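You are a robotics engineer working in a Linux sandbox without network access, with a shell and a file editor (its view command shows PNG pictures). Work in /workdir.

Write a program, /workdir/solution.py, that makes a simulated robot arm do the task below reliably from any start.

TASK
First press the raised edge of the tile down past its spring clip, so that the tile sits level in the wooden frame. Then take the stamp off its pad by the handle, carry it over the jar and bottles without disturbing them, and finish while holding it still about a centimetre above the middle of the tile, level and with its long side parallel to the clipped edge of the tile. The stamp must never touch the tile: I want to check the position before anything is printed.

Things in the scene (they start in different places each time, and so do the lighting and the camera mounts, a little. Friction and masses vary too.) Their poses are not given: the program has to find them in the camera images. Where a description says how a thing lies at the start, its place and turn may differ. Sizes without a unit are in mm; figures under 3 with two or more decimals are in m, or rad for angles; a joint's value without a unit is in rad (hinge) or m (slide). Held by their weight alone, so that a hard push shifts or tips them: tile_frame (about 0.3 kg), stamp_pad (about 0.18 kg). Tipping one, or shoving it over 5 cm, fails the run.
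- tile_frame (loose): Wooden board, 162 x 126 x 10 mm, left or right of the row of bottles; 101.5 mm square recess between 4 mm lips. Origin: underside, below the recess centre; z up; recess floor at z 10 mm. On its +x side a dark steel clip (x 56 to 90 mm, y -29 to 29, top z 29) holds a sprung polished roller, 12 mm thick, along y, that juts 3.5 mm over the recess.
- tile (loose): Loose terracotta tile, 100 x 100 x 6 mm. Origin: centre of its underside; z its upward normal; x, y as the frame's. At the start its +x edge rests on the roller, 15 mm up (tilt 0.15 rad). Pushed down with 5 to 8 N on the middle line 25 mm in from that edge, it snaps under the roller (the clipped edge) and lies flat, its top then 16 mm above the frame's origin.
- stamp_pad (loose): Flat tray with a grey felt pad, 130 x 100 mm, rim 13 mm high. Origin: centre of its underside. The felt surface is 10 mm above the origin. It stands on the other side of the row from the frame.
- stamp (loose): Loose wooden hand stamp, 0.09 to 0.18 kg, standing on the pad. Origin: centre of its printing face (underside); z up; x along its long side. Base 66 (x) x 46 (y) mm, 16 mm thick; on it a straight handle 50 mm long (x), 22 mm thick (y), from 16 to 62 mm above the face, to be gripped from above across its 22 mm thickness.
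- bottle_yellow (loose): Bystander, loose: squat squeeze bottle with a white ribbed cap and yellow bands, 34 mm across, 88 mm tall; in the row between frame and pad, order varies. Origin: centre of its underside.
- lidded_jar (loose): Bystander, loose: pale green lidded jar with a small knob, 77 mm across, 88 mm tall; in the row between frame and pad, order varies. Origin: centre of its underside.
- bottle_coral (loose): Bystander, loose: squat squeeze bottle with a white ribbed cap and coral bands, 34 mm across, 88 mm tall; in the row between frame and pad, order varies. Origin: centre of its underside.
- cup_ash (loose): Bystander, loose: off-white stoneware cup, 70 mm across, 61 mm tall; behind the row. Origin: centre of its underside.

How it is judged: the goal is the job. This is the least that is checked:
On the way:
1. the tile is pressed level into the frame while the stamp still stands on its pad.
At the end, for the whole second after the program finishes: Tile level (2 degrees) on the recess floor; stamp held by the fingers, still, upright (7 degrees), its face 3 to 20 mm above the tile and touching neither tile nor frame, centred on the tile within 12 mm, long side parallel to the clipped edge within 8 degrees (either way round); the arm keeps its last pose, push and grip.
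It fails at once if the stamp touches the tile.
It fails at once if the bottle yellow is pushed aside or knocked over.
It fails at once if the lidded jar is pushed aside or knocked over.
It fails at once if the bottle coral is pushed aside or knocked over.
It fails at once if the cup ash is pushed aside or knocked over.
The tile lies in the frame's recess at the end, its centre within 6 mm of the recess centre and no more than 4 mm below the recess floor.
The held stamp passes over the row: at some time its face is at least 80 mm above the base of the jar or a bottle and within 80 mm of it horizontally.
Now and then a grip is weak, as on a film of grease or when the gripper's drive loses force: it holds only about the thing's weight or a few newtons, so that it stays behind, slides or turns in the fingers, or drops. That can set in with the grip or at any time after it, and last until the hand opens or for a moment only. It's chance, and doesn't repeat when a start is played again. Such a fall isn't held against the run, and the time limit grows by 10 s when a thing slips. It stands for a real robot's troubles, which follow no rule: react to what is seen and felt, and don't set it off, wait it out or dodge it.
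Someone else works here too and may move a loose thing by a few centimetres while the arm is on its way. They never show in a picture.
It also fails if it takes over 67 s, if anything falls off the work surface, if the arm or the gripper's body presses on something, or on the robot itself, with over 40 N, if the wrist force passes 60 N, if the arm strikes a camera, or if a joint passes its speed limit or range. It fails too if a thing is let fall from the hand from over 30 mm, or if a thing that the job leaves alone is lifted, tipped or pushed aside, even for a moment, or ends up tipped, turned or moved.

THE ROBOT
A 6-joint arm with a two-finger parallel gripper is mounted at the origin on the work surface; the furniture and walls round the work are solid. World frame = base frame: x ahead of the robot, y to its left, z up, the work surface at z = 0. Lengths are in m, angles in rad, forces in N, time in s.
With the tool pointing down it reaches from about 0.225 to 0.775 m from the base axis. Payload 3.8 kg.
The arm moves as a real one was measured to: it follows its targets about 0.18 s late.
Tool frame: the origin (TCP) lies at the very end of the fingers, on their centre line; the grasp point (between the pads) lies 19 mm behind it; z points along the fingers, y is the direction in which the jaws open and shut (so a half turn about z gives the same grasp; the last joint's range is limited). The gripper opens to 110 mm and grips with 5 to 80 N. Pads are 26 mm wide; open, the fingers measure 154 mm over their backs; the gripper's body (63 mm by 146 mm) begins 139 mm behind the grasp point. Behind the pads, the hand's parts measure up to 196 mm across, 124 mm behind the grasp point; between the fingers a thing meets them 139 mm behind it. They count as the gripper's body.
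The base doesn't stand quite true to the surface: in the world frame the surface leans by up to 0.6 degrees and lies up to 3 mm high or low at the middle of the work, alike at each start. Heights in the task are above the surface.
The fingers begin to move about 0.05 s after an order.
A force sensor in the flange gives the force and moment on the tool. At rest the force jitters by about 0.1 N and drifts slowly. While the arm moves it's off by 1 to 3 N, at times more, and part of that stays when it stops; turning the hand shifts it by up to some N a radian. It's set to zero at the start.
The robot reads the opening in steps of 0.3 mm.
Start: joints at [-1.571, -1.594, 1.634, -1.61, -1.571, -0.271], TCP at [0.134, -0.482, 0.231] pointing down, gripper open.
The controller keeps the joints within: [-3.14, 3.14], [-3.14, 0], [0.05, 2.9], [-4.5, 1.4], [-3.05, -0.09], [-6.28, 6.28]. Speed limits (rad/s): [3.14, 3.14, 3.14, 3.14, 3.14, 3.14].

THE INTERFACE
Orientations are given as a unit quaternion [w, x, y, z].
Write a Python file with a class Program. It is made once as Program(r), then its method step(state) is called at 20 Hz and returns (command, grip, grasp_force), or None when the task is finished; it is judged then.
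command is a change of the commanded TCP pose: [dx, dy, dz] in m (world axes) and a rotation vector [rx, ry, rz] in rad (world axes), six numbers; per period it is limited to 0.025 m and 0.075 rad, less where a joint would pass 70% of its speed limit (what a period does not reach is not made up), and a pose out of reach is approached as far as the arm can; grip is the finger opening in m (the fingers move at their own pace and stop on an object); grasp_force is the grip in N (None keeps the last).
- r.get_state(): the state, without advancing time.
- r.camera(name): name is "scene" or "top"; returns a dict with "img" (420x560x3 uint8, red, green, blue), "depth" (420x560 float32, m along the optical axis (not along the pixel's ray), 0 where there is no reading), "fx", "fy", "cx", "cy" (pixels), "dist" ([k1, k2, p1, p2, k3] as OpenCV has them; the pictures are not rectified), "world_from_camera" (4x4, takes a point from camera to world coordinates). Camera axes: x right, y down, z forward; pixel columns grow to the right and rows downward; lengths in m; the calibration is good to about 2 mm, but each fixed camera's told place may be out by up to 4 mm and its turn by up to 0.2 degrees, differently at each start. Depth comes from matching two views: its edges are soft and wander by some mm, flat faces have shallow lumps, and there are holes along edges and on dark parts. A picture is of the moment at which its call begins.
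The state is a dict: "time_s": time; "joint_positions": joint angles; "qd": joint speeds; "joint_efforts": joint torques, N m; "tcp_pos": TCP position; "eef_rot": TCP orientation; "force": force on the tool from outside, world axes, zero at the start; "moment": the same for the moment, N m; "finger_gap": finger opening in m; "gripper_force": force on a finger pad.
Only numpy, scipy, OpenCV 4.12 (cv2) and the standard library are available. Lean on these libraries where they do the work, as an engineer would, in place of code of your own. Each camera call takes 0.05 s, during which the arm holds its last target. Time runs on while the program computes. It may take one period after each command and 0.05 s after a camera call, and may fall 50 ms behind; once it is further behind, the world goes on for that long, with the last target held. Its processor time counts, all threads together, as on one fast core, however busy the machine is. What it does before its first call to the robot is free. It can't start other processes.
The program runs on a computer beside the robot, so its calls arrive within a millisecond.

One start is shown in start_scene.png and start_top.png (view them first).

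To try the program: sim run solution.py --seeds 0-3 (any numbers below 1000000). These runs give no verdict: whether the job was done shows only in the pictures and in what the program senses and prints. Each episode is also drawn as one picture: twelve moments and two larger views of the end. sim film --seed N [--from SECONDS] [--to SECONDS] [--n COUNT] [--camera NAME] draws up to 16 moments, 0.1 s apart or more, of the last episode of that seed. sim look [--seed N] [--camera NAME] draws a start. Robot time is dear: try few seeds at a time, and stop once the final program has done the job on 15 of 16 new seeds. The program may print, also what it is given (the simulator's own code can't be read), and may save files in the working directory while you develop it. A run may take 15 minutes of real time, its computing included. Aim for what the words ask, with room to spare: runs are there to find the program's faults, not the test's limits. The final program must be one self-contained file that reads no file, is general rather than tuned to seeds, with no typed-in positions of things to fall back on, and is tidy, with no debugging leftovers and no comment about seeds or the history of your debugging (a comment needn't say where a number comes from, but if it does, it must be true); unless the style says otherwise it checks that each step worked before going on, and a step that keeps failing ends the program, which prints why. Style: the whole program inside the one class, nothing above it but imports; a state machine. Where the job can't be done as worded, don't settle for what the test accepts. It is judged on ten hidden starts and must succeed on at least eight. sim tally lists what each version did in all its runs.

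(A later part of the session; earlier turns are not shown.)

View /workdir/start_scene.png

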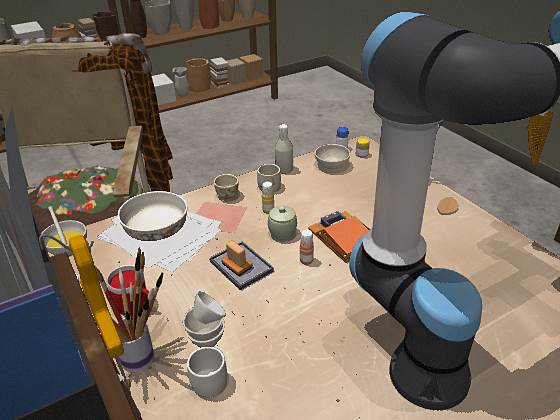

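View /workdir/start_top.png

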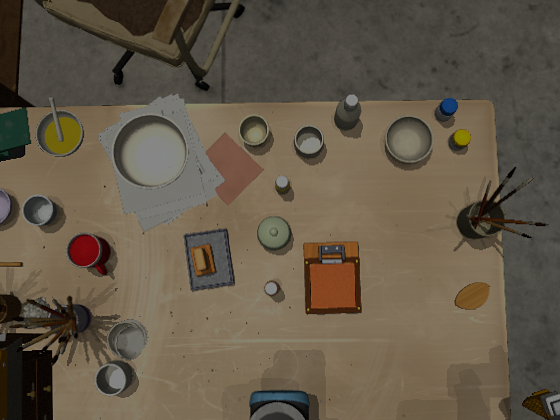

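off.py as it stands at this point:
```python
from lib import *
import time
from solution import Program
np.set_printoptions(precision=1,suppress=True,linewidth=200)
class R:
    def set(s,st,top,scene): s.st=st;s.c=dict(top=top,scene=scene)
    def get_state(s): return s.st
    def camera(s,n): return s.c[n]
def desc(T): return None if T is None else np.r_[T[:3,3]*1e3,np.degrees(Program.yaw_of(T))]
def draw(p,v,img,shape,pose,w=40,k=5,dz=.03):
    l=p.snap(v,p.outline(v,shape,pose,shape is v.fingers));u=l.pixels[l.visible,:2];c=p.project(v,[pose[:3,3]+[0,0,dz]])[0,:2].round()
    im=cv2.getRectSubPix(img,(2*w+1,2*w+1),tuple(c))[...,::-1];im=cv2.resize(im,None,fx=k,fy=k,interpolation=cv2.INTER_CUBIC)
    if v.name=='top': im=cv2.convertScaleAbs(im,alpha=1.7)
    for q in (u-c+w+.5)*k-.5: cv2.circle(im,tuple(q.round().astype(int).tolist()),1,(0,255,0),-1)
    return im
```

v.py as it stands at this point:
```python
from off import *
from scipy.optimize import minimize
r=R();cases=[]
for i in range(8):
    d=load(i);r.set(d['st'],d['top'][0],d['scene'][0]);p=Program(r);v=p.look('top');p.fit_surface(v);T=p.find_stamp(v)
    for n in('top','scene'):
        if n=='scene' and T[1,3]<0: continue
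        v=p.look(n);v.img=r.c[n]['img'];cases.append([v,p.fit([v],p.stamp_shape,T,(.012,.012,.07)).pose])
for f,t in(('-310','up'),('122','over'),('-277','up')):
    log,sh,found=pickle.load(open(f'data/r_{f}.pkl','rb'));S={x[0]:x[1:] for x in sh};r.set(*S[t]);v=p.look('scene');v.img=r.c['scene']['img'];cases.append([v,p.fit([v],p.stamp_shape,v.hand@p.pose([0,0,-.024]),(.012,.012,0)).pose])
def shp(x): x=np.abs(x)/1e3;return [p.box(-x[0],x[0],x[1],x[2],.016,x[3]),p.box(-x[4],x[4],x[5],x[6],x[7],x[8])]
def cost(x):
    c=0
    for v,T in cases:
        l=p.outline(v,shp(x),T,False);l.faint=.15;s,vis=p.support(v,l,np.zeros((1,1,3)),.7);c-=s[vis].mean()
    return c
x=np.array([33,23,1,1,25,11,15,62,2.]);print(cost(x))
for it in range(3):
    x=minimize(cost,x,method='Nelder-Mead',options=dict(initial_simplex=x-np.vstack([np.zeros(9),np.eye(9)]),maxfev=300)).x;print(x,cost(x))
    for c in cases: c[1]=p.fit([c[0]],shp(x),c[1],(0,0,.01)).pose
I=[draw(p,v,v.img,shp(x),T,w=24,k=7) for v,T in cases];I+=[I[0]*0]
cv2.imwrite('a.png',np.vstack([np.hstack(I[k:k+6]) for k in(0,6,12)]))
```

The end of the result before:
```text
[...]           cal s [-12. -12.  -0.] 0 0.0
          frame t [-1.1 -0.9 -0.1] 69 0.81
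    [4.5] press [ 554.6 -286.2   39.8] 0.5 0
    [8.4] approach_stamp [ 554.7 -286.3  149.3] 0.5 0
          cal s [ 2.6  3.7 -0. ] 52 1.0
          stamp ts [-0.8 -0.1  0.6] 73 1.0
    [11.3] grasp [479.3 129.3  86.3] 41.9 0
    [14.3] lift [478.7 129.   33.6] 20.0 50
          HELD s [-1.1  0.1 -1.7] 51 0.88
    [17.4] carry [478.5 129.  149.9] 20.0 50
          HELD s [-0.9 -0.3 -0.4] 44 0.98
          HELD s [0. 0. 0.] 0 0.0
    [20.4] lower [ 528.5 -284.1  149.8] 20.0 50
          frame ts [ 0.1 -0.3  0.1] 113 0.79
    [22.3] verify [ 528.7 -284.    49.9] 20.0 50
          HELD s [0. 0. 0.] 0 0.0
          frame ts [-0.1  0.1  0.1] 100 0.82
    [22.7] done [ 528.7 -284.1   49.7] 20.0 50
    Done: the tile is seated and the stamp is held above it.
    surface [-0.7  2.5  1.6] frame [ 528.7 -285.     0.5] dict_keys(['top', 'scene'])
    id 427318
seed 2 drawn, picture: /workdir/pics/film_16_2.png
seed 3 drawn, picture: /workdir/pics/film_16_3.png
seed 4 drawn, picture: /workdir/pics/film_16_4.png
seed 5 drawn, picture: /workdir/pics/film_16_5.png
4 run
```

View /workdir/pics/film_16_4.png

```bash
cd /workdir; cat >> off.py <<'E'
import glob
def episode(h):
    sh=sum((pickle.load(open(f,'rb')) for f in sorted(glob.glob(f'data/e{h}_*.pkl'))),[]);log,at=pickle.load(open(f'data/l{h}.pkl','rb'))
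    r=R();p=Program(r);p.__dict__.update(at);V=[]
    for t,n,st,c in sh:
        r.set(st,c,c);v=p.look(n);v.img=c['img'];v.tag=t;v.t=st['time_s'];V.append(v)
    return p,V,log
E
cat > v.py <<'E'
from off import *
rows=[]
for h in(436265,451733,453434,427318):
    p,V,log=episode(h);F=[];p.fit=lambda *a,**k:(F.append(Program.fit(p,*a,**k)),F[-1])[1]
    p.find_stamp(V[0]);F.sort(key=lambda f:-f.match)
    row=[draw(p,V[0],V[0].img,p.stamp_shape,f.pose,w=26) for f in F[:2]];print([desc(f.pose) for f in F])
    row+=[draw(p,v,v.img,p.stamp_shape,p.stamp,w=26) for v in V if v.tag=='approach_stamp'][-2:]
    row+=[draw(p,v,v.img,p.stamp_shape,v.hand@p.pose([0,0,-.022]),w=26) for v in [[v for v in V if v.tag=='carry'][1]]+V[-2:]]
    rows.append(np.hstack(row))
cv2.imwrite('a.png',np.vstack(rows))
E
python3 v.py
```

View /workdir/a.png

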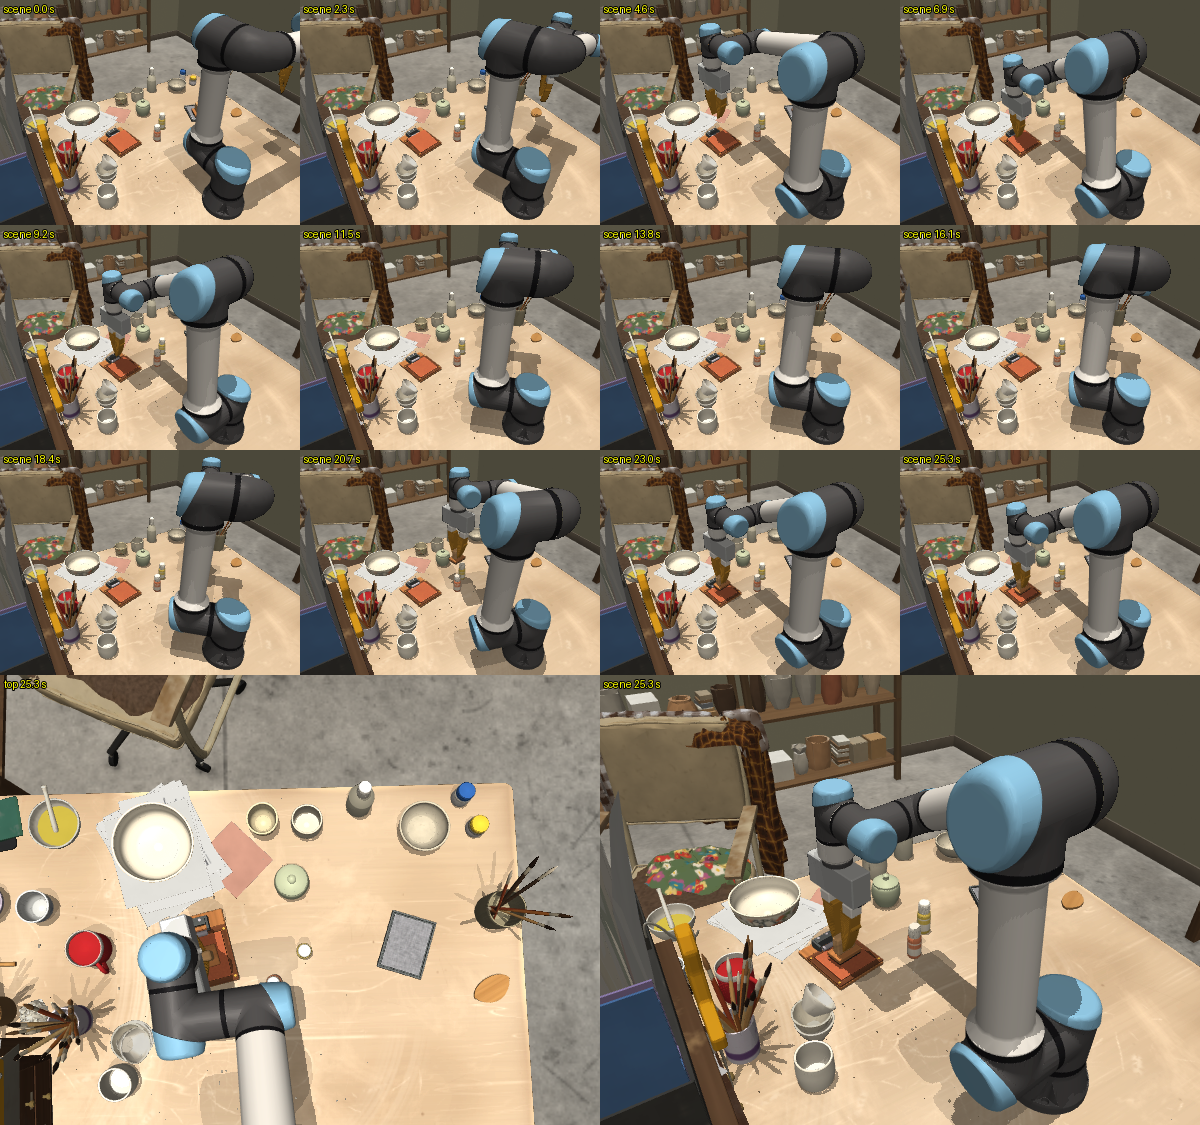

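```text
[array([436.8, 230.6,  11.8,  14.7]), array([329.1, 499.1,  12.6, 109.9]), array([ 236.1,  528.2,   12.7, -177.7]), array([361.4, 618.5,   3.1,  -7.3]), array([ 538.9, -466.8,    9.6,   94.4])]
[array([444.6, 221.7,  10.7, 165.1]), array([357.2, 628. ,   0.8,  -7.6]), array([ 537.2, -466.4,   10.7,   97.3])]
[array([ 468.4, -245.4,   10.6,  161.6]), array([ 238.2,  544.4,   12.4, -179. ])]
[array([479.3, 129.2,  11.6,  19. ]), array([ 534.3, -471.4,   10.1,   86.8]), array([231.4, 534.1,  12.8, -18.9])]
```

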